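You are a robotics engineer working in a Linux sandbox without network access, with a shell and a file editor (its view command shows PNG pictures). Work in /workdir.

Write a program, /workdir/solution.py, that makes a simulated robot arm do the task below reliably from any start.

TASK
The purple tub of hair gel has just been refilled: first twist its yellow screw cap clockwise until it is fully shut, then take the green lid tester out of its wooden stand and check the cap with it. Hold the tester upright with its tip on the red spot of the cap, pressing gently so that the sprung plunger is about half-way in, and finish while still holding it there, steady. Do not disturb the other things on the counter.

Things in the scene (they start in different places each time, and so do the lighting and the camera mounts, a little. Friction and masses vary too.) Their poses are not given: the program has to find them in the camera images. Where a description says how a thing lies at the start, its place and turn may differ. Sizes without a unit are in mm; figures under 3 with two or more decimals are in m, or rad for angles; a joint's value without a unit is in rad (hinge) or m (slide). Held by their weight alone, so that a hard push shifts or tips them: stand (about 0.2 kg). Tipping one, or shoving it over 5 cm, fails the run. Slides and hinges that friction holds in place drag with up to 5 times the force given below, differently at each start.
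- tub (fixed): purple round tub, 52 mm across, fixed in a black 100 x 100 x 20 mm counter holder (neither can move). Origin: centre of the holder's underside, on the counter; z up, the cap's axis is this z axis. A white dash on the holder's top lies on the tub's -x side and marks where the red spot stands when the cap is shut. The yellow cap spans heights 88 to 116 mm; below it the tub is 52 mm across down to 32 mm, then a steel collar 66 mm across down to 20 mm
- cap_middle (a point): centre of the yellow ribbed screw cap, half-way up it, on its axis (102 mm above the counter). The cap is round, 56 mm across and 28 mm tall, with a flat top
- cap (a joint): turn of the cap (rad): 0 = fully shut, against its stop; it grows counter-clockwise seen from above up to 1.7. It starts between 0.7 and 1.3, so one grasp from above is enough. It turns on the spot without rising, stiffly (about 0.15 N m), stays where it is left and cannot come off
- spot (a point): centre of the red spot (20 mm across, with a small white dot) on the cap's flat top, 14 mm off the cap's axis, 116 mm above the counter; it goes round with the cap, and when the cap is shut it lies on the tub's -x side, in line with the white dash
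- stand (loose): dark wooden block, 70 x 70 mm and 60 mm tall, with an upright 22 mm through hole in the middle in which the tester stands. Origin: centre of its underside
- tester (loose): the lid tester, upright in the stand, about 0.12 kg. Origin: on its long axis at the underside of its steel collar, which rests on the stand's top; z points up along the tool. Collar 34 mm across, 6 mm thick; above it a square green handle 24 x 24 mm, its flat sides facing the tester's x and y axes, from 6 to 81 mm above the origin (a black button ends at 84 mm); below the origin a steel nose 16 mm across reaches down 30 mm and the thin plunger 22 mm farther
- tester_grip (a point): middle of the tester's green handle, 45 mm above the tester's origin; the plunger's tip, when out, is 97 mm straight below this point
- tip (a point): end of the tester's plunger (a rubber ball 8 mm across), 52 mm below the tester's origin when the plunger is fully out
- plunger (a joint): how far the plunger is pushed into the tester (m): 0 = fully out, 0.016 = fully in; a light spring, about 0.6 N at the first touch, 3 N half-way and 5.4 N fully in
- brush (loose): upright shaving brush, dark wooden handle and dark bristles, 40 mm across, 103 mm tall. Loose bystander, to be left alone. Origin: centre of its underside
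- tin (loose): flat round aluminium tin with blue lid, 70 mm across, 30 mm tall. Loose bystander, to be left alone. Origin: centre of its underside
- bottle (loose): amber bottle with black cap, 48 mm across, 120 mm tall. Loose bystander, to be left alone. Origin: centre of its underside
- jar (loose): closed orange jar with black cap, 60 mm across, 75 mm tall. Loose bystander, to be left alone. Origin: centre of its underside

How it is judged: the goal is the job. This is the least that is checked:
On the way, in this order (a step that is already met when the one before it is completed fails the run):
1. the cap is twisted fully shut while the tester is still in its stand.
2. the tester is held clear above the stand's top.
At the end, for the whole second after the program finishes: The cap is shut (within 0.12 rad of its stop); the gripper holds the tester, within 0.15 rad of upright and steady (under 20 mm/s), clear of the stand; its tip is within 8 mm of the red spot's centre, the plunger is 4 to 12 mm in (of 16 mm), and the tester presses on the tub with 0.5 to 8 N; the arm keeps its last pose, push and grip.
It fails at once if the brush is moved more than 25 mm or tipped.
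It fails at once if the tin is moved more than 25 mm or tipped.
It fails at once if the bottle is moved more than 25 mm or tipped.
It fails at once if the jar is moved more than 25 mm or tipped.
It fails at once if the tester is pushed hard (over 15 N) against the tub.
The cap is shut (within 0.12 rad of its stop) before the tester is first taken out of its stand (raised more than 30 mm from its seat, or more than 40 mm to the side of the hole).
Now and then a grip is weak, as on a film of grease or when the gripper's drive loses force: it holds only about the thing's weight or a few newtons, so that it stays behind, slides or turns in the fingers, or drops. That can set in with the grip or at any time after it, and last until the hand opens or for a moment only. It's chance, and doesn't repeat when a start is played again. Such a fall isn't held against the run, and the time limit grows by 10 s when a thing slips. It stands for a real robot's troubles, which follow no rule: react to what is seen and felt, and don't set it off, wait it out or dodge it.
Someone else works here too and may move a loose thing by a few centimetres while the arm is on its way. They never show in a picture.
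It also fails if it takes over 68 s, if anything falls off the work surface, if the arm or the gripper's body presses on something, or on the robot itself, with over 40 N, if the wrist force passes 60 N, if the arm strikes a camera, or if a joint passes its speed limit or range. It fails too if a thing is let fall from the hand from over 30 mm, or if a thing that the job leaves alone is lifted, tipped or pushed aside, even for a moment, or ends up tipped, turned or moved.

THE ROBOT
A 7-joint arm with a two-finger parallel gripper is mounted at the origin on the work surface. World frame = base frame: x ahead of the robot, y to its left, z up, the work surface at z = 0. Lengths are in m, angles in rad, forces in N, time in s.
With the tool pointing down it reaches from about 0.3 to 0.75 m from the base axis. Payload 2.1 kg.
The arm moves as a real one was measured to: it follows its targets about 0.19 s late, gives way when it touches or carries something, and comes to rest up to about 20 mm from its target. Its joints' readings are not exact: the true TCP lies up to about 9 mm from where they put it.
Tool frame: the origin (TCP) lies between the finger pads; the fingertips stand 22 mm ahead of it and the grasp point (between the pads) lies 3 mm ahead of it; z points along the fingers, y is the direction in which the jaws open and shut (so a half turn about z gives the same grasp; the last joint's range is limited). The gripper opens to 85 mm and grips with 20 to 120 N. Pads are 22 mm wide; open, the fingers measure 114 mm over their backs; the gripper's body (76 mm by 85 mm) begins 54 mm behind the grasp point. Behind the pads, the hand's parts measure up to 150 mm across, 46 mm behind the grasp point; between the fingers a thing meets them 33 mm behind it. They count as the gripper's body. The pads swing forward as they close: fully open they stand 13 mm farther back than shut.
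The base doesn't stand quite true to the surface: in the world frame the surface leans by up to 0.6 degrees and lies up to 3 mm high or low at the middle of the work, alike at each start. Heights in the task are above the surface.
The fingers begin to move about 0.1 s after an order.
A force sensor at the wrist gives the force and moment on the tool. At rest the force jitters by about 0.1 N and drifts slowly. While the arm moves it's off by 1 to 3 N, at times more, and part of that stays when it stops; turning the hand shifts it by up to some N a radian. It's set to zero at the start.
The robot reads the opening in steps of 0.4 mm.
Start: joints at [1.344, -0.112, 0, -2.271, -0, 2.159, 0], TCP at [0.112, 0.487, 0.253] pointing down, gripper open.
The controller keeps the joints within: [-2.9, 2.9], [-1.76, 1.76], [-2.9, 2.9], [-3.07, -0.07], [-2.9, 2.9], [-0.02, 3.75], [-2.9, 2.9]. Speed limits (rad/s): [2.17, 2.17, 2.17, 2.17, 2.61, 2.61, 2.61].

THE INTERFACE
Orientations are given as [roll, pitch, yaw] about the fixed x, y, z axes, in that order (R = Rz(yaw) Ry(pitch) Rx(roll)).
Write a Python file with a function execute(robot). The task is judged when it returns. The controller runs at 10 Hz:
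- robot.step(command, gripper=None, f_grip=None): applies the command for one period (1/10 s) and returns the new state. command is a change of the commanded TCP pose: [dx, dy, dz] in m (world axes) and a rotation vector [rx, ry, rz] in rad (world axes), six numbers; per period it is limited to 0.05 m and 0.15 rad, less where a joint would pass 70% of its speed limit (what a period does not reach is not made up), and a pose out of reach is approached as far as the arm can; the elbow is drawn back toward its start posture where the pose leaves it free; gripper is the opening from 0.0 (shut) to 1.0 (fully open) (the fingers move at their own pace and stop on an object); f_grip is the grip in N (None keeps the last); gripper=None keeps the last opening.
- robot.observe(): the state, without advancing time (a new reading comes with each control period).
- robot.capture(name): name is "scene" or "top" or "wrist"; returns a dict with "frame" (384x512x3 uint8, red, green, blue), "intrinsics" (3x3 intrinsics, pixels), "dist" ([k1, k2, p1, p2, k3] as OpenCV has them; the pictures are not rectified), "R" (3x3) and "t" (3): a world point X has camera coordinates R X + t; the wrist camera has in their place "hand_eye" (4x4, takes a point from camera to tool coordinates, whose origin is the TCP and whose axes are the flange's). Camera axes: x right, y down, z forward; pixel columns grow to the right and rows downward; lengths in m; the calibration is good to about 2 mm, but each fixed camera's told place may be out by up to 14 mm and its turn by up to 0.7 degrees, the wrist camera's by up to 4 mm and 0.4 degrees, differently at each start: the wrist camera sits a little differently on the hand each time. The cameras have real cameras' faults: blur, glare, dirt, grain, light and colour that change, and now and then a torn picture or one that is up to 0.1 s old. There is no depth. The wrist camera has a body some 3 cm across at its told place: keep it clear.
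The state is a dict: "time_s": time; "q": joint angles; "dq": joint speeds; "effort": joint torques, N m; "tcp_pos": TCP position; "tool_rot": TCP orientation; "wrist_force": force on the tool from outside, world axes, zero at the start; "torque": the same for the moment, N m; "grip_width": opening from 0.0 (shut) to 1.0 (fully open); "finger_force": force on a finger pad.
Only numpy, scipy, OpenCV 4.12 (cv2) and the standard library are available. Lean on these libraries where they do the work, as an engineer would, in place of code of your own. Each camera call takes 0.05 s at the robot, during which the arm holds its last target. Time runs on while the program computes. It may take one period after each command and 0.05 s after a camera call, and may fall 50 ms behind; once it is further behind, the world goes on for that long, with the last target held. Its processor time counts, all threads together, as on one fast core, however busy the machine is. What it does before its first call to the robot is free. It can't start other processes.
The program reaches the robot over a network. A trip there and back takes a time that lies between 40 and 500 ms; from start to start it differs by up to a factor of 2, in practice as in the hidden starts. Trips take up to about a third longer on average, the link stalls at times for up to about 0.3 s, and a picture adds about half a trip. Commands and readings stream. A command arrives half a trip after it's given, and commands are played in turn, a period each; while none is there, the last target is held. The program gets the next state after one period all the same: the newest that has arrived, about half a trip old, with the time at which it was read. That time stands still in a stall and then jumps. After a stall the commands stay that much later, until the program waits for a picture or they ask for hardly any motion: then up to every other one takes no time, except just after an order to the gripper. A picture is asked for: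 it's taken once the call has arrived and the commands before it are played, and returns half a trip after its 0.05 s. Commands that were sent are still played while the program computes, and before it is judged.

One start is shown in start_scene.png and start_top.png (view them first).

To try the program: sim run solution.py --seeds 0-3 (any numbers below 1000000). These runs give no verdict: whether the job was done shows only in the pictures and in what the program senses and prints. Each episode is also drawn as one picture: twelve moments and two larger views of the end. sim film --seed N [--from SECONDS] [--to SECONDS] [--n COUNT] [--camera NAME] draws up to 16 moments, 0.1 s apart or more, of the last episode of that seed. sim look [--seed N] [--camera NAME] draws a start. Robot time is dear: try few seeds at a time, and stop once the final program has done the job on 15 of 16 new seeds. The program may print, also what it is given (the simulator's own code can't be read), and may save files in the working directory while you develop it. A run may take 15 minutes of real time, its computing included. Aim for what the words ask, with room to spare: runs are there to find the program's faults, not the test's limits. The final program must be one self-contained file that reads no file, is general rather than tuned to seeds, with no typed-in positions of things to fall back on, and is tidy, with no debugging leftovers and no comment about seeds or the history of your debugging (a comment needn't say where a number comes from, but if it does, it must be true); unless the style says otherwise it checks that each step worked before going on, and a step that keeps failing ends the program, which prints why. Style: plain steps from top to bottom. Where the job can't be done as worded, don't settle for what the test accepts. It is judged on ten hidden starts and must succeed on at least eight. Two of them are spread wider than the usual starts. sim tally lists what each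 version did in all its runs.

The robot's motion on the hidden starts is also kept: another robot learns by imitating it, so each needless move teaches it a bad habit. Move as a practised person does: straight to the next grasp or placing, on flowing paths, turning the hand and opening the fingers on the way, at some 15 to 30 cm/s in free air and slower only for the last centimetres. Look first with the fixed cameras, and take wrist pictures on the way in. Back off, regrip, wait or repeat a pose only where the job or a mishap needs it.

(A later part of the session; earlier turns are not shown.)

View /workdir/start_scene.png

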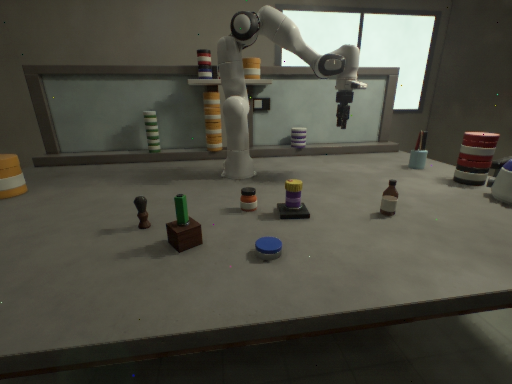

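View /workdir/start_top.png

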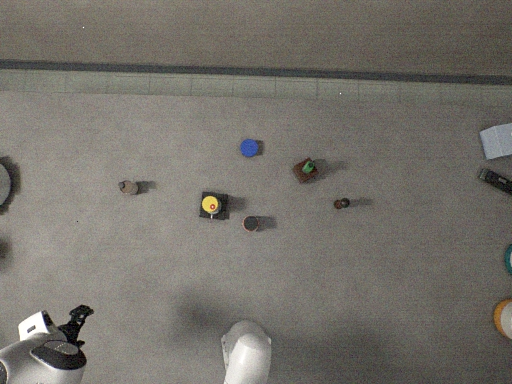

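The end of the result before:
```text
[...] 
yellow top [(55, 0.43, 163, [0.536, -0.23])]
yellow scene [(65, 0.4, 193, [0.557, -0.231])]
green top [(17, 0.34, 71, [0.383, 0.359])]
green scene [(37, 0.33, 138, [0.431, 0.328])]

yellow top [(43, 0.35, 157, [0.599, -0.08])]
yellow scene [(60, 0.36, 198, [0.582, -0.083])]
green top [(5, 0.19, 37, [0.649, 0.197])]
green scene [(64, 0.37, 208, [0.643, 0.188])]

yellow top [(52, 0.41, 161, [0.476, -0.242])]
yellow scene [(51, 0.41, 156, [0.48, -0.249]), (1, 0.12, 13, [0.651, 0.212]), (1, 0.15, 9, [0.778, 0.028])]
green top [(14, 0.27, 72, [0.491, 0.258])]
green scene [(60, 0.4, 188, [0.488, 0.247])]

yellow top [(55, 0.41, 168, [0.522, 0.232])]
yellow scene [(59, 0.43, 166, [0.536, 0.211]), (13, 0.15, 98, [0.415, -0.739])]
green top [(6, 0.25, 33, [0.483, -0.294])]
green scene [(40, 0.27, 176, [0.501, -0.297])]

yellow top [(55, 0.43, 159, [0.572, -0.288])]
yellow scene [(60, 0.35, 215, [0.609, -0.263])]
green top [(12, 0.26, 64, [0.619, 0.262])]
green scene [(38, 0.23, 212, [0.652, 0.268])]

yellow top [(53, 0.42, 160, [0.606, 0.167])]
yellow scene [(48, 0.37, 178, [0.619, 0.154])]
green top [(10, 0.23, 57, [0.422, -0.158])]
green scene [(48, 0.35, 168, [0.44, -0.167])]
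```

```bash
cd /workdir; sed '/^if __name__/,$d' dev/coarse.py > dev/probe2.py; cat >> dev/probe2.py <<'EOF'
import pickle,time
def execute(robot):
    top=View(robot.capture('top')); 
    cap=blobs(top,yellow,0.11)[0][3]; tes=blobs(top,green,0.115)[0][3]
    s=robot.observe(); cmd=np.r_[s['tcp_pos'],s['tool_rot'][2]]
    log=[];pics=[]
    def step(d,g=None):
        nonlocal cmd
        s=robot.step([d[0],d[1],d[2],0,0,d[3]],g); cmd=cmd+d; log.append((cmd.copy(),s))
    def go(t,T,hold=0,g=None):
        a=cmd.copy(); n=int(T*10)
        for i in range(1,n+1):
            u=i/n; u=u**3*(10-15*u+6*u*u); step(a+(np.array(t)-a)*u-cmd,g)
        for i in range(hold): step(np.zeros(4))
    def pic():
        c=robot.capture('wrist'); pics.append((c,robot.observe(),len(log)))
    go([cap[0],cap[1],0.24,0.8],2.5,10); pic()
    go([cap[0],cap[1],0.18,0.8],0.8,8); pic()
    go([cap[0],cap[1],0.15,0.8],0.6,8); pic()
    for k in range(10): step(np.array([0.001,0,0,0]))
    for k in range(10): step(np.array([-0.001,0,0,0]))
    for k in range(10): step(np.array([0,0,0.001,0]))
    for k in range(10): step(np.array([0,0,-0.001,0]))
    go([cap[0],cap[1],0.24,0.0],1.0,0)
    go([tes[0],tes[1],0.24,0.0],2,8,0.7); pic()
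    go([tes[0],tes[1],0.185,0.0],0.8,8); pic()
    pickle.dump((log,pics,cap,tes),open('/workdir/data/q_%d.pkl'%(time.time()*1000),'wb'))
EOF
sim run dev/probe2.py --seeds 2-4; cat > dev/showq.py <<'EOF'
import pickle,glob,cv2,numpy as np
from scipy.spatial.transform import Rotation as Ro
np.set_printoptions(precision=1,suppress=True,linewidth=200)
fs=sorted(glob.glob('data/q_*.pkl'))
rows=[]
for f in fs:
    log,pics,cap,tes=pickle.load(open(f,'rb'))
    rows.append(np.hstack([p[0]['frame'][40:340,70:440,::-1] for p in pics]))
cv2.imwrite('pics/m0.png',np.vstack(rows))
for c,s in log:
    R=Ro.from_euler('xyz',s['tool_rot']); e=(R*Ro.from_euler('xyz',[np.pi,0,c[3]]).inv()).as_rotvec()
    print('%.2f'%s['time_s'],c[:3]*1000,(s['tcp_pos']-c[:3])*1000,e*1000,s['wrist_force'],s['torque']*100,'%.2f'%s['grip_width'])
EOF
python3 dev/showq.py
```

View /workdir/pics/m0.png

```text
seed 2: ran (18.49 s)
  peaks (forces smoothed over 0.04 s; joint_speed as a share of its limit): {'wrist_N': 1.13, 'joint_speed': 0.53}
seed 3: ran (18.37 s)
  peaks (forces smoothed over 0.04 s; joint_speed as a share of its limit): {'wrist_N': 1.52, 'joint_speed': 0.54}
seed 4: ran (18.44 s)
  peaks (forces smoothed over 0.04 s; joint_speed as a share of its limit): {'wrist_N': 1.38, 'joint_speed': 0.52}
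seed 2 drawn, picture: /workdir/pics/film_21_2.png
seed 3 drawn, picture: /workdir/pics/film_21_3.png
seed 4 drawn, picture: /workdir/pics/film_21_4.png
3 run
0.23 [112.8 487.1 251.8] [-0.3  0.1  0. ] [-2.9  0.7  0.3] [0.1 0.  0.1] [-0.3  0.3 -0.5] 1.00
0.32 [114.8 486.2 251.7] [-2.4  1.1  0.1] [-2.9  0.7  2.5] [0.  0.  0.1] [-0.2  0.2  0.4] 1.00
0.43 [119.9 483.9 251.6] [-7.5  3.3  0.2] [-2.9  0.7  7.8] [-0.1  0.  -0. ] [-0.2 -0.3 -0.1] 1.00
0.53 [129.  479.8 251.4] [-16.5   7.4   0.4] [-2.9  0.7 17.2] [-0.1  0.  -0. ] [0.8 1.4 1.5] 1.00
0.62 [142.7 473.7 251.1] [-29.   13.2   0.7] [-2.8  1.  28.9] [-0.4  0.  -0. ] [2.  4.9 1.5] 1.00
0.72 [161.1 465.5 250.7] [-43.8  20.6   1.1] [-2.6  1.6 40.5] [-1.5  0.5  0.1] [2.5 9.4 1.2] 1.00
0.83 [184.3 455.1 250.2] [-56.5  27.9   1.2] [-3.2  3.3 45.3] [-0.4  0.8  0.5] [ 5.1 11.3  0.4] 1.00
0.91 [211.9 442.7 249.6] [-73.4  36.6   1. ] [-4.4  4.9 60.3] [-0.2  2.  -0.3] [ 4.5 11.3  0.6] 1.00
1.03 [243.5 428.7 248.8] [-79.5  41.1   0.1] [-7.4  6.5 66.6] [-0.3  1.2 -0.1] [6.8 9.7 0.4] 1.00
1.12 [278.2 413.1 248.1] [-90.6  46.8  -0.1] [-9.1  7.4 79.2] [ 0.6  1.6 -0.2] [6.8 7.8 0.5] 1.00
1.23 [315.4 396.5 247.2] [-98.2  50.    0.4] [-9.4  8.2 88.2] [-0.   0.5 -0.1] [ 8.4  4.6 -0.3] 1.00
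1.27 [354.  379.2 246.3] [-121.    59.2    1.1] [ -9.    9.1 112.1] [-0.2  1.1 -0.1] [ 7.7  3.2 -0.4] 1.00
1.43 [393.1 361.8 245.5] [-111.1   47.5    1.6] [-6.5 13.  99.2] [ 1.7 -0.4 -1.1] [ 1.6  2.9 -0.5] 1.00
1.53 [431.8 344.5 244.6] [-111.9   42.6    3. ] [-2.5 12.8 98.2] [-0.7 -1.8 -1.7] [-3.   3.5 -0. ] 1.00
1.62 [468.9 327.9 243.7] [-115.    40.9    4.6] [ -0.5   7.6 101.8] [-0.8 -1.5  0.1] [-3.1  3.   0. ] 1.00
1.73 [503.7 312.3 243. ] [-108.4   35.9    5.9] [-0.3 -1.5 96.1] [ 0.2 -1.2 -1.7] [-5.8  0.4  0.2] 1.00
1.82 [535.2 298.2 242.2] [-108.6   35.7    6.3] [ 2.4 -7.1 96. ] [ 1.6  1.3 -0.5] [-5.3  2.8 -0.7] 1.00
1.93 [562.8 285.9 241.6] [-96.3  31.2   5.8] [  7.  -15.7  83.1] [ 2.5 -1.2  1.2] [-4.1  0.4 -0.7] 1.00
2.02 [586.  275.5 241.1] [-85.3  26.9   4.6] [  7.5 -20.4  71. ] [-0.6  0.   1. ] [-6.4  0.4 -1.4] 1.00
2.12 [604.5 267.3 240.7] [-73.2  21.6   3.2] [  5.  -20.8  57.5] [-1.2  1.   1.4] [-7.6 -0.3 -0.8] 1.00
2.23 [618.1 261.2 240.4] [-57.9  15.    1.9] [  1.5 -19.9  40.9] [ 0.4  0.2 -0.3] [-5.9 -1.  -1.2] 1.00
2.33 [627.2 257.1 240.2] [-46.    9.8   0.8] [ -2.2 -19.4  28.3] [-0.6  0.7  0.2] [-6.4 -1.5 -1.5] 1.00
2.42 [632.4 254.8 240.1] [-32.3   4.   -0.4] [ -6.5 -19.   14.5] [ 0.6 -0.9 -0.4] [-7.9 -2.1 -0.7] 1.00
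2.53 [634.4 253.9 240. ] [-19.4  -0.6  -1.8] [ -9.9 -18.4   2. ] [-0.3  0.1  0.3] [-6.4 -1.  -0.7] 1.00
2.63 [634.7 253.8 240. ] [-10.3  -2.9  -3. ] [-11.9 -17.9  -5.3] [0.1 0.  0.6] [-4.5 -0.1 -0.6] 1.00
2.71 [634.7 253.8 240. ] [-5.8 -3.4 -3.7] [-11.7 -17.2  -7.7] [ 0.6  0.  -0.5] [-2.9  1.8 -0.9] 1.00
2.83 [634.7 253.8 240. ] [-2.2 -2.5 -4.2] [ -8.8 -15.9  -8.3] [0.2 0.4 0.1] [-3.1  3.5 -0.3] 1.00
2.92 [634.7 253.8 240. ] [-1.3 -1.1 -4.2] [ -4.7 -14.5  -7.2] [0.2 1.  0.5] [-2.4  4.8  0.1] 1.00
3.03 [634.7 253.8 240. ] [-1.2  0.5 -3.9] [  0.3 -12.9  -5.9] [-0.4  0.4 -0.3] [-2.7  7.  -0.6] 1.00
3.12 [634.7 253.8 240. ] [-1.2  1.4 -3.8] [  4.3 -11.8  -5.1] [-0.1  0.8  0.3] [-4.5  6.6  0. ] 1.00
3.23 [634.7 253.8 240. ] [-1.1  2.1 -3.9] [  7.9 -10.4  -4.2] [ 0.1  0.4 -0.2] [-4.7  6.  -0.7] 1.00
3.33 [634.7 253.8 240. ] [-1.   2.1 -4.2] [ 9.  -9.6 -2.4] [0.2 0.2 0.2] [-5.   5.3 -0.2] 1.00
3.43 [634.7 253.8 240. ] [-0.8  2.1 -4.4] [ 9.4 -9.  -0.3] [ 0.3  0.1 -0. ] [-5.2  5.6 -0.5] 1.00
3.52 [634.7 253.8 240. ] [-0.7  2.  -4.6] [ 9.6 -8.6  1.8] [-0.   0.3  0. ] [-5.2  4.3  0.6] 1.00
3.63 [634.7 253.8 240. ] [-0.6  2.  -4.7] [ 9.8 -8.3  4.2] [ 0.1  0.4 -0.1] [-4.8  4.5 -0.2] 1.00
3.91 [634.7 253.8 239. ] [-0.2  2.  -4.1] [10.4 -7.5  9.1] [-0.2  0.3 -0.2] [-4.6  4.8  0.1] 1.00
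3.97 [634.7 253.8 233.8] [-0.2  1.9  1.1] [10.5 -7.5  9.2] [-0.1  0.3 -0.2] [-5.9  4.3  0.2] 1.00
3.97 [634.7 253.8 223.5] [-0.2  1.9 11.4] [10.5 -7.5  9.2] [-0.1  0.3 -0.2] [-5.9  4.3  0.2] 1.00
4.22 [634.7 253.8 210. ] [-0.4  2.  24.2] [10.3 -6.2 12.3] [0.2 0.2 0.1] [-4.5  4.3 -0.2] 1.00
4.31 [634.7 253.8 196.5] [-0.6  2.  36.6] [10.2 -4.4 13. ] [-0.3  0.  -0.3] [-5.1  5.1 -0.2] 1.00
4.42 [634.7 253.8 186.2] [-0.9  1.7 44. ] [ 8.9 -0.4 13.4] [-0.2  0.1  1.1] [-4.2  2.4 -0.3] 1.00
4.52 [634.7 253.8 181. ] [-2.   1.4 42.4] [ 5.8  8.8 14. ] [-0.2  1.1  0.6] [-5.   5.9 -0.7] 1.00
4.62 [634.7 253.8 180. ] [-2.2  1.2 31.9] [ 3.7 14.4 14.2] [ 0.2  1.  -0.2] [-4.6  2.2 -0. ] 1.00
4.71 [634.7 253.8 180. ] [-1.9  1.  19.1] [ 2.1 16.6 14.4] [ 0.6 -0.1 -0.5] [-4.1 -0.1 -0.5] 1.00
4.82 [634.7 253.8 180. ] [-1.7  0.9  5.7] [-0.3 19.4 14.6] [ 0.3 -0.1  0.7] [-4.4  0.6  0.1] 1.00
4.92 [634.7 253.8 180. ] [-1.6  0.8 -1.6] [-2.  21.6 14.7] [ 0.1  0.9 -0.6] [-3.5 -0.8 -0.2] 1.00
5.02 [634.7 253.8 180. ] [-1.5  0.9 -3.6] [-2.5 22.3 14.7] [-0.   0.3 -0.5] [-3.2 -0.9  0.3] 1.00
5.11 [634.7 253.8 180. ] [-1.3  1.  -3.7] [-2.1 21.7 14.6] [-0.3  0.4 -0.3] [-3.2 -0.3 -0.5] 1.00
5.21 [634.7 253.8 180. ] [-1.2  1.  -3.8] [-2.  21.5 14.6] [-0.   0.4 -0. ] [-3.   0.5  0.3] 1.00
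5.32 [634.7 253.8 180. ] [-1.1  0.9 -4. ] [-1.9 21.5 14.5] [-0.   0.3  0.2] [-3.3 -0.6 -0.1] 1.00
5.41 [634.7 253.8 180. ] [-1.1  0.9 -4.1] [-1.9 21.5 14.5] [-0.   0.4 -0. ] [-3.3 -0.2 -0. ] 1.00
5.80 [634.7 253.8 178.9] [-1.1  0.9 -3.4] [-1.7 21.8 14.5] [-0.   0.3  0.1] [-3.4  0.1 -0.1] 1.00
5.90 [634.7 253.8 173.7] [-1.   0.9  1.8] [-1.6 21.8 14.4] [-0.1  0.2  0.1] [-2.9 -0.5 -0.1] 1.00
6.00 [634.7 253.8 165. ] [-1.   1.  10.5] [-1.6 21.5 14.5] [-0.1  0.2 -0. ] [-3.2 -0.1  0. ] 1.00
6.11 [634.7 253.8 156.3] [-0.8  1.2 18.7] [-0.8 20.2 14.4] [-0.1  0.4  0.3] [-2.4 -1.2 -0.1] 1.00
6.21 [634.7 253.8 151.1] [-1.   1.2 20.6] [ 0.4 18.3 14.3] [0.4 1.  0.6] [-3.6  0.2  0.2] 1.00
6.31 [634.7 253.8 150. ] [-1.3  1.  14.8] [ 0.7 17.7 14.2] [-0.5 -0.2 -0.2] [-3.6  0.4 -0.1] 1.00
6.40 [634.7 253.8 150. ] [-1.6  0.8  7.2] [-0.  18.6 14.2] [ 0.5 -0.1 -0.1] [-4.2  0.8  0.4] 1.00
6.51 [634.7 253.8 150. ] [-1.8  0.6  0.5] [-1.4 20.5 14.3] [-0.1  0.7 -1.1] [-4.7  0.6  0.6] 1.00
6.61 [634.7 253.8 150. ] [-1.8  0.6 -2. ] [-2.  21.5 14.4] [-0.1  0.3 -0.3] [-3.2  0.1  0.7] 1.00
6.71 [634.7 253.8 150. ] [-1.7  0.7 -2.2] [-1.8 21.2 14.3] [-0.1  0.2  0.2] [-2.8 -1.7  0.5] 1.00
6.80 [634.7 253.8 150. ] [-1.6  0.7 -2.2] [-1.7 21.  14.3] [-0.   0.4  0. ] [-3.1 -1.2  0.1] 1.00
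6.90 [634.7 253.8 150. ] [-1.6  0.7 -2.3] [-1.6 20.9 14.3] [ 0.2  0.3 -0.1] [-4.1 -0.7 -0.7] 1.00
7.01 [634.7 253.8 150. ] [-1.6  0.7 -2.3] [-1.6 21.  14.3] [0.2 0.2 0.1] [-3.9 -0.9  0.6] 1.00
7.11 [634.7 253.8 150. ] [-1.6  0.7 -2.4] [-1.6 21.  14.3] [-0.1  0.1  0. ] [-2.9 -0.8 -0.9] 1.00
7.39 [635.7 253.8 150. ] [-2.6  0.7 -2.4] [-1.5 21.1 14.2] [ 0.1  0.1 -0. ] [-3.1 -0.7  0.2] 1.00
7.48 [636.7 253.8 150. ] [-3.6  0.7 -2.5] [-1.5 21.1 14.2] [-0.1  0.1  0.2] [-3.6 -0.3 -0.4] 1.00
7.59 [637.7 253.8 150. ] [-4.5  0.6 -2.5] [-1.6 21.1 14.4] [-0.2  0.1  0.1] [-3.3 -0.7  0.1] 1.00
7.68 [638.7 253.8 150. ] [-5.5  0.4 -2.5] [-1.6 21.2 14.4] [0.2 0.2 0. ] [-2.5 -0.8  0.3] 1.00
7.78 [639.7 253.8 150. ] [-6.3  0.  -2.5] [-1.6 21.2 14.4] [0.  0.2 0.2] [-3.4 -0.5 -0.1] 1.00
7.88 [640.7 253.8 150. ] [-7.2 -0.3 -2.6] [-1.5 21.3 14.4] [0.3 0.3 0. ] [-3.2 -1.3 -0.2] 1.00
7.98 [641.7 253.8 150. ] [-8.1 -0.7 -2.6] [-1.5 21.4 14.3] [ 0.   0.7 -0.1] [-3.3  0.  -0.7] 1.00
8.09 [642.7 253.8 150. ] [-8.9 -1.1 -2.6] [-1.4 21.4 14.3] [-0.1  0.2 -0.3] [-2.5 -0.5 -0.5] 1.00
8.19 [643.7 253.8 150. ] [-9.6 -1.3 -2.3] [-1.2 20.9 14.3] [-0.1 -0.  -0.1] [-3.  -0.3  0.1] 1.00
8.28 [644.7 253.8 150. ] [-10.1  -1.3  -1.9] [-0.8 20.  14.3] [ 0.   0.7 -0.1] [-3.2  0.4 -0.1] 1.00
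8.39 [643.7 253.8 150. ] [-8.2 -1.4 -1.1] [-0.1 18.4 14.3] [-0.6  0.6 -0.2] [-3.1  0.5 -0.1] 1.00
8.48 [642.7 253.8 150. ] [-6.4 -1.4 -0.7] [ 0.4 17.1 14.3] [-0.6  0.4  0.2] [-4.   0.2 -0.5] 1.00
8.59 [641.7 253.8 150. ] [-4.9 -1.4 -0.8] [ 0.7 16.7 14.4] [-0.1  0.1 -0.2] [-4.2 -1.  -0.3] 1.00
8.68 [640.7 253.8 150. ] [-4.  -1.3 -1. ] [ 0.6 16.9 14.4] [-0.1  0.2 -0. ] [-4.3  0.9 -0.6] 1.00
8.78 [639.7 253.8 150. ] [-3.1 -1.  -1. ] [ 0.5 16.9 14.5] [0.1 0.3 0.1] [-3.6  0.2 -0.1] 1.00
8.88 [638.7 253.8 150. ] [-2.3 -0.6 -1. ] [ 0.4 17.  14.5] [-0.1  0.  -0. ] [-3.9  1.2 -0.4] 1.00
8.98 [637.7 253.8 150. ] [-1.5 -0.1 -1. ] [ 0.3 17.  14.5] [-0.   0.2 -0.2] [-4.2  1.1 -1. ] 1.00
9.08 [636.7 253.8 150. ] [-0.6  0.2 -1. ] [ 0.2 17.  14.5] [-0.1  0.2  0.3] [-3.9  0.9 -0.1] 1.00
9.18 [635.7 253.8 150. ] [ 0.2  0.5 -1. ] [ 0.2 17.  14.4] [-0.3  0.4  0.2] [-4.4  0.5  0.8] 1.00
9.29 [634.7 253.8 150. ] [ 1.1  0.8 -1.1] [ 0.1 17.  14.3] [0.  0.2 0.2] [-4.1  0.8  0. ] 1.00
9.38 [634.7 253.8 151. ] [ 1.   1.1 -2.1] [ 0.1 17.  14.3] [-0.2  0.2  0.2] [-4.2  0.5 -0.6] 1.00
9.49 [634.7 253.8 152. ] [ 0.9  1.4 -3.1] [ 0.  17.  14.2] [-0.   0.3  0.2] [-3.9  1.2 -0.7] 1.00
9.59 [634.7 253.8 153. ] [ 0.8  1.6 -4.1] [-0.  17.  14.2] [-0.3  0.1  0.2] [-2.9  1.3 -0.6] 1.00
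9.69 [634.7 253.8 154. ] [ 0.7  1.7 -5.1] [-0.1 17.  14.3] [0.  0.1 0.2] [-3.9  0.5  0.3] 1.00
9.79 [634.7 253.8 155. ] [ 0.7  1.7 -6.1] [-0.1 17.  14.3] [-0.   0.   0.2] [-4.5  0.5 -0.1] 1.00
9.89 [634.7 253.8 156. ] [ 0.8  1.6 -7.1] [-0.1 17.  14.3] [-0.2  0.   0.1] [-4.1 -0.1  0.4] 1.00
9.98 [634.7 253.8 157. ] [ 0.8  1.6 -8.1] [-0.1 17.  14.3] [ 0.  -0.1  0.2] [-4.4  0.7 -0.7] 1.00
10.08 [634.7 253.8 158. ] [ 0.8  1.6 -9.1] [-0.1 17.1 14.3] [-0.1  0.3 -0. ] [-4.1  0.4 -0.2] 1.00
10.19 [634.7 253.8 159. ] [  0.8   1.6 -10. ] [-0.  16.8 14.3] [-0.1  0.3  0. ] [-3.5  0.4 -0.3] 1.00
10.28 [634.7 253.8 160. ] [  0.9   1.7 -10.5] [ 0.2 16.2 14.3] [-0.1  0.1 -0.1] [-4.1  1.3 -0.7] 1.00
10.39 [634.7 253.8 159. ] [ 1.1  1.8 -8.5] [ 0.8 14.9 14.4] [-0.2  0.4 -0.4] [-3.7  1.3  0.1] 1.00
10.49 [634.7 253.8 158. ] [ 1.4  1.9 -6.5] [ 1.4 13.5 14.4] [-0.4 -0.1 -0.1] [-3.7  1.   0.1] 1.00
10.58 [634.7 253.8 157. ] [ 1.5  2.  -4.8] [ 1.8 12.6 14.4] [-0.   0.2 -0.1] [-3.5  1.5  0.3] 1.00
10.68 [634.7 253.8 156. ] [ 1.6  2.  -3.8] [ 1.8 12.6 14.3] [-0.3  0.2  0.1] [-4.3  1.   0. ] 1.00
10.78 [634.7 253.8 155. ] [ 1.6  2.  -2.8] [ 1.8 12.6 14.3] [-0.2  0.2 -0.1] [-3.4  1.6 -0.4] 1.00
10.89 [634.7 253.8 154. ] [ 1.6  2.  -1.8] [ 1.8 12.6 14.3] [-0.2  0.2  0.1] [-2.9  0.3  0.4] 1.00
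10.99 [634.7 253.8 153. ] [ 1.6  2.  -0.8] [ 1.8 12.6 14.2] [-0.2  0.5  0. ] [-3.9  1.8  0.4] 1.00
11.08 [634.7 253.8 152. ] [1.6 2.  0.2] [ 1.8 12.6 14.2] [-0.2  0.4  0.1] [-4.   1.9 -0.8] 1.00
11.18 [634.7 253.8 151. ] [1.5 1.9 1.1] [ 1.7 12.8 14.2] [-0.1  0.1  0. ] [-4.3  0.5 -0.9] 1.00
11.28 [634.7 253.8 150. ] [1.2 1.8 1.8] [ 1.4 13.5 14.2] [-0.3  0.2  0.1] [-3.6  0.9  0.1] 1.00
11.39 [634.7 253.8 150.8] [0.7 1.6 0.4] [ 1.  14.8 21. ] [-0.5  0.4 -0.2] [-4.1  1.  -0.8] 1.00
11.47 [634.7 253.8 155.2] [ 0.3  1.4 -4.6] [ 0.9 15.9 60.4] [ 0.2  0.5 -0.2] [-4.   1.1 -0.2] 1.00
11.59 [634.7 253.8 164.7] [ -0.1   1.3 -14.4] [  1.3  16.7 140.3] [-0.3  0.4 -0.1] [-2.9  0.7  0.1] 1.00
11.68 [634.7 253.8 178.6] [ -0.1   1.3 -28.3] [  2.2  16.6 247.5] [ 0.4  0.1 -0.4] [-3.7  1.5  2.6] 1.00
11.78 [634.7 253.8 195. ] [  0.2   1.4 -43.7] [  3.3  15.1 340.3] [ 0.2  0.  -1. ] [-4.   4.5  3. ] 1.00
11.89 [634.7 253.8 211.4] [  2.3   1.9 -54. ] [  5.    5.5 390.2] [-2.5  0.   0.4] [-0.4  3.7  1.5] 1.00
11.99 [634.7 253.8 225.3] [  4.8   1.1 -55.9] [  1.6  -3.4 393.3] [ 1.3 -0.3  0.3] [-2.1  4.  -0. ] 1.00
12.09 [634.7 253.8 234.8] [  5.9  -0.2 -48.6] [ -4.4  -7.3 342.3] [0.6 0.1 1.2] [-3.2  5.5 -1. ] 1.00
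12.19 [634.7 253.8 239.2] [  5.9  -0.3 -34.7] [ -7.  -10.5 251.6] [0.1 1.3 1.1] [-0.1  7.7 -2.2] 1.00
12.29 [634.7 253.8 240. ] [  5.4  -0.  -19.5] [ -7.  -13.7 152.3] [-1.4  1.4 -0.6] [ 1.4 10.4 -2.8] 1.00
12.30 [634.6 253.2 240. ] [  5.4   0.5 -18.4] [ -7.  -14.  145.1] [-2.   0.4 -0.6] [ 2.1  9.4 -2.4] 1.00
12.49 [634.2 249.9 240. ] [ 5.1  4.1 -4.5] [ -5.2 -17.4  45.8] [-0.5 -0.2  0.4] [ 2.6 11.3 -2.1] 1.00
12.58 [633.1 241.6 240. ] [ 6.2 12.1 -4.2] [ -5.3 -17.2  31.9] [ 0.2  0.7 -0.6] [ 2.  11.3 -1.7] 0.95
12.68 [631.2 227.4 240. ] [ 7.9 26.2 -4.2] [ -5.6 -16.5  25.9] [ 0.3  0.9 -0.1] [ 3.9 12.5 -0.5] 0.79
12.79 [628.5 206.6 240. ] [11.1 45.8 -4.2] [ -6.3 -16.6  23.4] [0.2 1.1 0.4] [ 7.7 12.1  0.4] 0.70
12.88 [624.9 179.4 240. ] [15.8 69.3 -4.4] [ -7.2 -16.3  18. ] [0.3 1.9 0.4] [15.6  9.7  0.1] 0.70
12.99 [620.6 146.6 240. ] [21.  91.6 -5.9] [ -9.8 -11.6   3.8] [1.  1.8 0.2] [18.2  8.6 -1.5] 0.70
13.09 [615.6 109.1 240. ] [ 25.1 111.1  -7.3] [-13.8  -2.9  -5.2] [ 0.4  3.1 -0. ] [19.7  6.9 -0.5] 0.70
13.18 [610.2  68.3 240. ] [ 28.6 128.1  -7.5] [-17.9   6.9  -8.7] [ 1.6  2.4 -1.1] [18.2  7.2 -1.2] 0.70
13.28 [604.6  25.9 240. ] [ 31.6 137.9  -6.5] [-20.4  14.  -10.7] [0.4 4.3 0.3] [17.2  4.2 -1.1] 0.70
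13.38 [599.  -16.6 240. ] [ 33.8 142.   -5.2] [-21.1  16.8 -12. ] [-1.5  4.2 -0.1] [12.7  1.9 -1.3] 0.70
13.48 [593.6 -57.3 240. ] [ 34.2 140.4  -4.1] [-21.   18.8 -13.1] [-0.7  1.5  0.5] [ 9.3  2.5 -0.9] 0.70
13.58 [588.7 -94.8 240. ] [ 32.4 133.4  -3.3] [-20.5  20.9 -14. ] [-1.3  1.6 -1.1] [ 5.4  3.7 -0.9] 0.70
13.68 [ 584.3 -127.7  240. ] [ 29.5 125.3  -2.8] [-19.9  22.6 -14.5] [-1.9  2.9  0.8] [ 1.2  3.5 -1.2] 0.70
13.78 [ 580.8 -154.8  240. ] [ 24.  105.8  -2.4] [-19.3  24.4 -14.7] [-1.8 -0.2  0.3] [-2.2  4.9 -1.1] 0.70
13.88 [ 578.  -175.6  240. ] [18.6 86.9 -2.1] [-19.3  25.9 -14.6] [ 0.1  0.1 -1.4] [-6.2  6.3 -1.1] 0.70
13.99 [ 576.1 -189.9  240. ] [12.7 64.  -2. ] [-17.8  27.  -14.7] [-0.   0.5  0.7] [-9.6  2.3 -1.6] 0.70
14.09 [ 575.  -198.1  240. ] [ 7.2 44.3 -1.7] [-15.2  26.7 -14.8] [ 2.2  2.3 -0.9] [-8.8  6.1 -0.7] 0.70
14.17 [ 574.6 -201.5  240. ] [ 3.1 31.1 -1.6] [-13.1  26.3 -14.8] [ 1.1 -0.7  0.3] [-10.3   7.9  -1.5] 0.70
14.29 [ 574.5 -202.   240. ] [-2.7 12.3 -1.5] [-10.3  25.5 -14.8] [-1.  -0.3 -1.2] [-9.6  8.1 -0.9] 0.70
14.38 [ 574.5 -202.   240. ] [-5.4  4.3 -1.5] [ -9.4  25.3 -15. ] [-0.6 -0.4  0.3] [-8.6  8.4 -0.6] 0.70
14.49 [ 574.5 -202.   240. ] [-7.2 -1.1 -1.5] [ -9.   25.1 -15.3] [-0.5 -0.6  0.8] [-6.5  8.6 -0.2] 0.70
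14.58 [ 574.5 -202.   240. ] [-7.3 -1.5 -1.7] [ -7.9  24.7 -15.1] [-0.1  0.4  0.5] [-2.7  6.8 -1.4] 0.70
14.69 [ 574.5 -202.   240. ] [-6.6  0.1 -2. ] [ -6.   24.1 -12.5] [-0.4  0.9 -0.2] [ 1.1  5.4 -1.1] 0.70
14.79 [ 574.5 -202.   240. ] [-6.1  1.5 -2.2] [ -4.2  23.5 -10.3] [-0.   0.5 -0.1] [ 1.9  5.5 -1. ] 0.70
14.89 [ 574.5 -202.   240. ] [-5.8  2.1 -2.4] [-2.4 22.9 -9.4] [ 0.2  0.7 -0.5] [ 0.7  5.9 -0.7] 0.70
14.97 [ 574.5 -202.   240. ] [-5.7  2.2 -2.6] [-1.  22.5 -9.4] [ 0.   0.6 -0. ] [-0.4  6.3 -0.4] 0.70
15.09 [ 574.5 -202.   240. ] [-5.7  2.2 -2.8] [ 0.8 21.9 -9.8] [-0.2  0.3 -0.2] [-1.5  6.7 -0.8] 0.70
15.43 [ 574.5 -202.   239.1] [-5.4  2.6 -2.4] [ 5.4 20.5 -9.7] [-0.1  0.7  0.2] [-1.3  6.4 -0.8] 0.70
15.53 [ 574.5 -202.   234.3] [-5.4  2.6  2.3] [ 5.8 20.4 -9.8] [-0.1  0.5  0.2] [-2.   7.3 -1.2] 0.70
15.62 [ 574.5 -202.   224.9] [-5.2  2.7 11.7] [ 6.4 19.8 -9.6] [-0.4  0.6  0. ] [-1.7  7.8 -1.2] 0.70
15.73 [ 574.5 -202.   212.5] [-4.5  2.8 23.7] [ 6.9 17.8 -9.2] [-0.2  0.3  0.4] [ 0.3  9.5 -0.5] 0.70
15.82 [ 574.5 -202.   200.1] [-3.2  2.4 33.4] [ 6.3 15.3 -9.1] [-0.4  0.8  0.4] [-1.1  8.2 -1.2] 0.70
15.93 [ 574.5 -202.   190.7] [-1.7  1.7 34. ] [ 4.7 13.2 -9.2] [0.6 0.6 0.7] [-0.9  7.8 -0.6] 0.70
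15.98 [ 574.5 -202.   185.9] [-1.4  1.4 32.9] [ 4.  13.2 -9.2] [-0.4 -0.3  0.1] [-1.9  7.2 -1.1] 0.70
16.13 [ 574.5 -202.   185. ] [-1.2  1.  14.4] [ 2.7 17.  -9.2] [ 0.4  0.5 -1.1] [-1.9  7.6 -1.6] 0.70
16.23 [ 574.5 -202.   185. ] [-1.2  0.9  4.3] [ 2.7 20.1 -9. ] [-0.9  0.7 -0.3] [-2.   7.7 -0.5] 0.70
16.33 [ 574.5 -202.   185. ] [-1.   0.9 -1.1] [ 3.6 22.2 -8.9] [ 0.3  0.7 -1. ] [-1.6  7.3 -0.4] 0.70
16.43 [ 574.5 -202.   185. ] [-0.9  1.  -2.2] [ 4.8 22.3 -8.9] [-0.3  0.8  0.2] [-0.5  9.5  0.1] 0.70
16.52 [ 574.5 -202.   185. ] [-0.7  1.  -2.3] [ 5.7 21.3 -9. ] [-0.1  0.5  0.5] [-0.8  7.  -1.1] 0.70
16.63 [ 574.5 -202.   185. ] [-0.6  1.1 -2.3] [ 6.9 20.6 -9.2] [0.4 0.5 0.1] [-2.2  6.5 -0.9] 0.70
16.73 [ 574.5 -202.   185. ] [-0.5  1.2 -2.4] [ 8.  20.2 -9.2] [-0.   0.6 -0.1] [-1.9  6.  -1. ] 0.70
16.82 [ 574.5 -202.   185. ] [-0.4  1.4 -2.5] [ 9.1 19.9 -9.2] [-0.1  0.7  0.4] [-1.8  7.1 -0.6] 0.70
16.93 [ 574.5 -202.   185. ] [-0.4  1.5 -2.6] [10.2 19.4 -9.2] [0.  0.7 0.2] [-2.7  6.4 -1.2] 0.70
```

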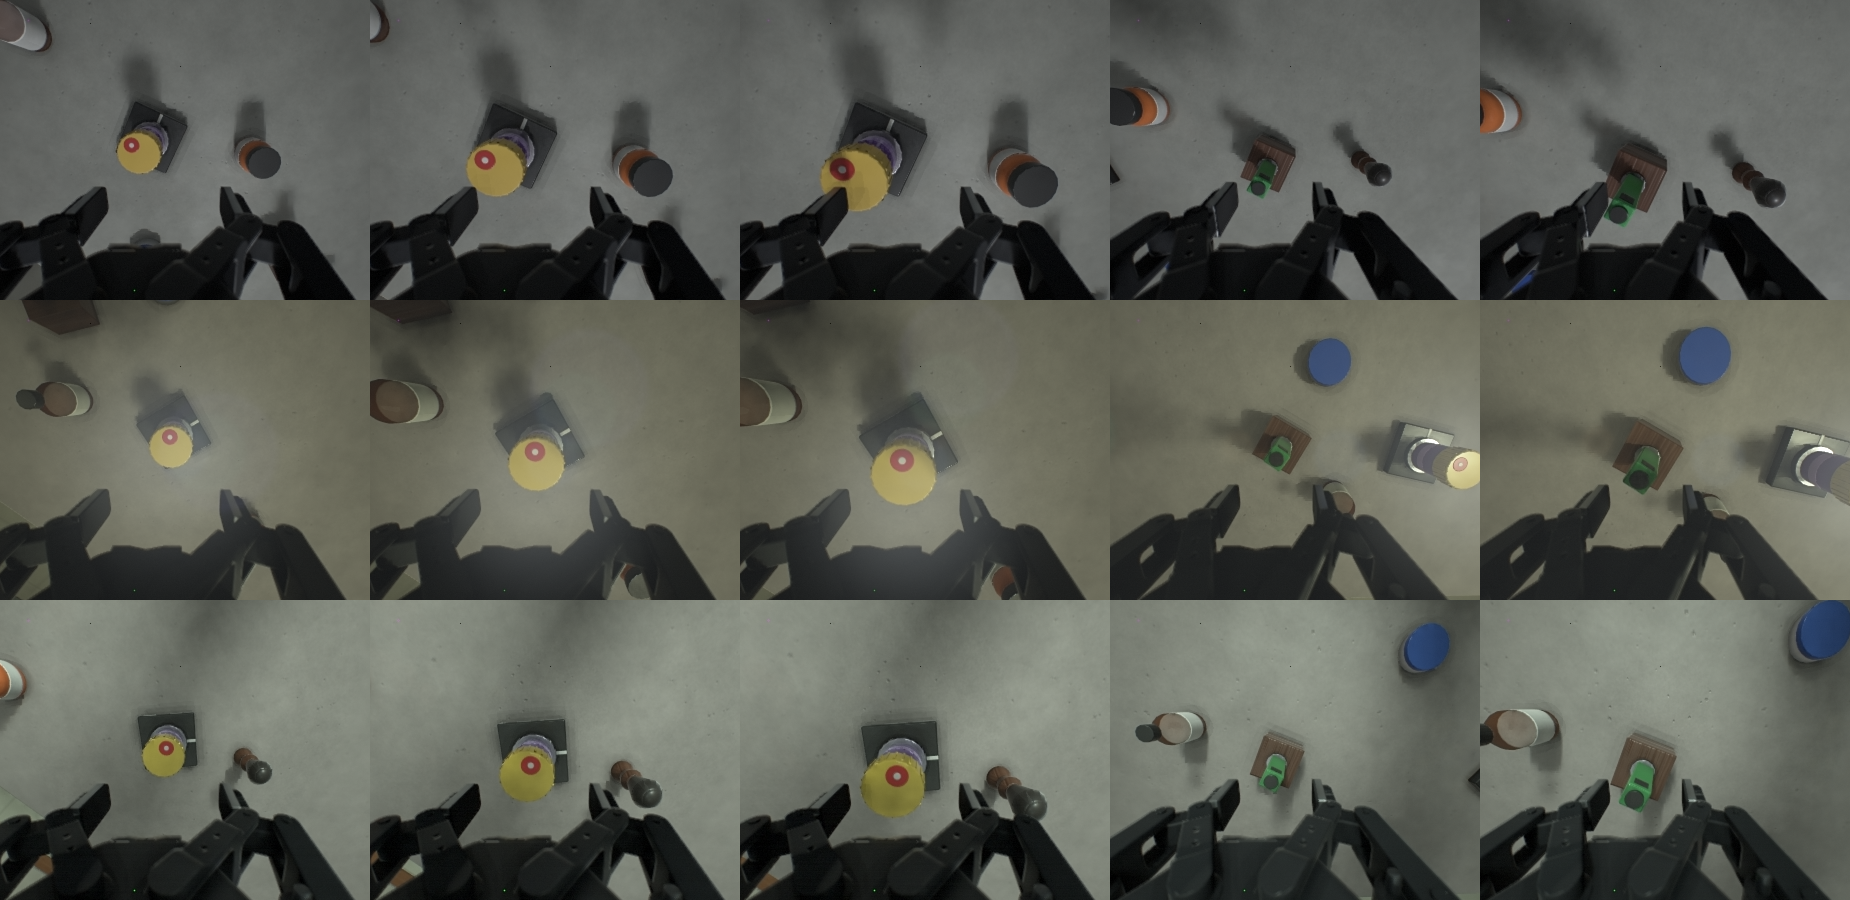

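```bash
cd /workdir; cat > dev/z.py <<'EOF'
import pickle,glob,cv2,numpy as np
fs=sorted(glob.glob('data/q_*.pkl'))
rows=[]
for f in fs:
    log,pics,cap,tes=pickle.load(open(f,'rb'))
    rows.append(np.hstack([cv2.resize(pics[k][0]['frame'][150:280,165:295,::-1],None,fx=3.5,fy=3.5,interpolation=cv2.INTER_CUBIC) for k in (0,1,3,4)]))
cv2.imwrite('pics/m0.png',np.vstack(rows))
EOF
python3 dev/z.py
```

View /workdir/pics/m0.png

View /workdir/pics/film_21_2.png

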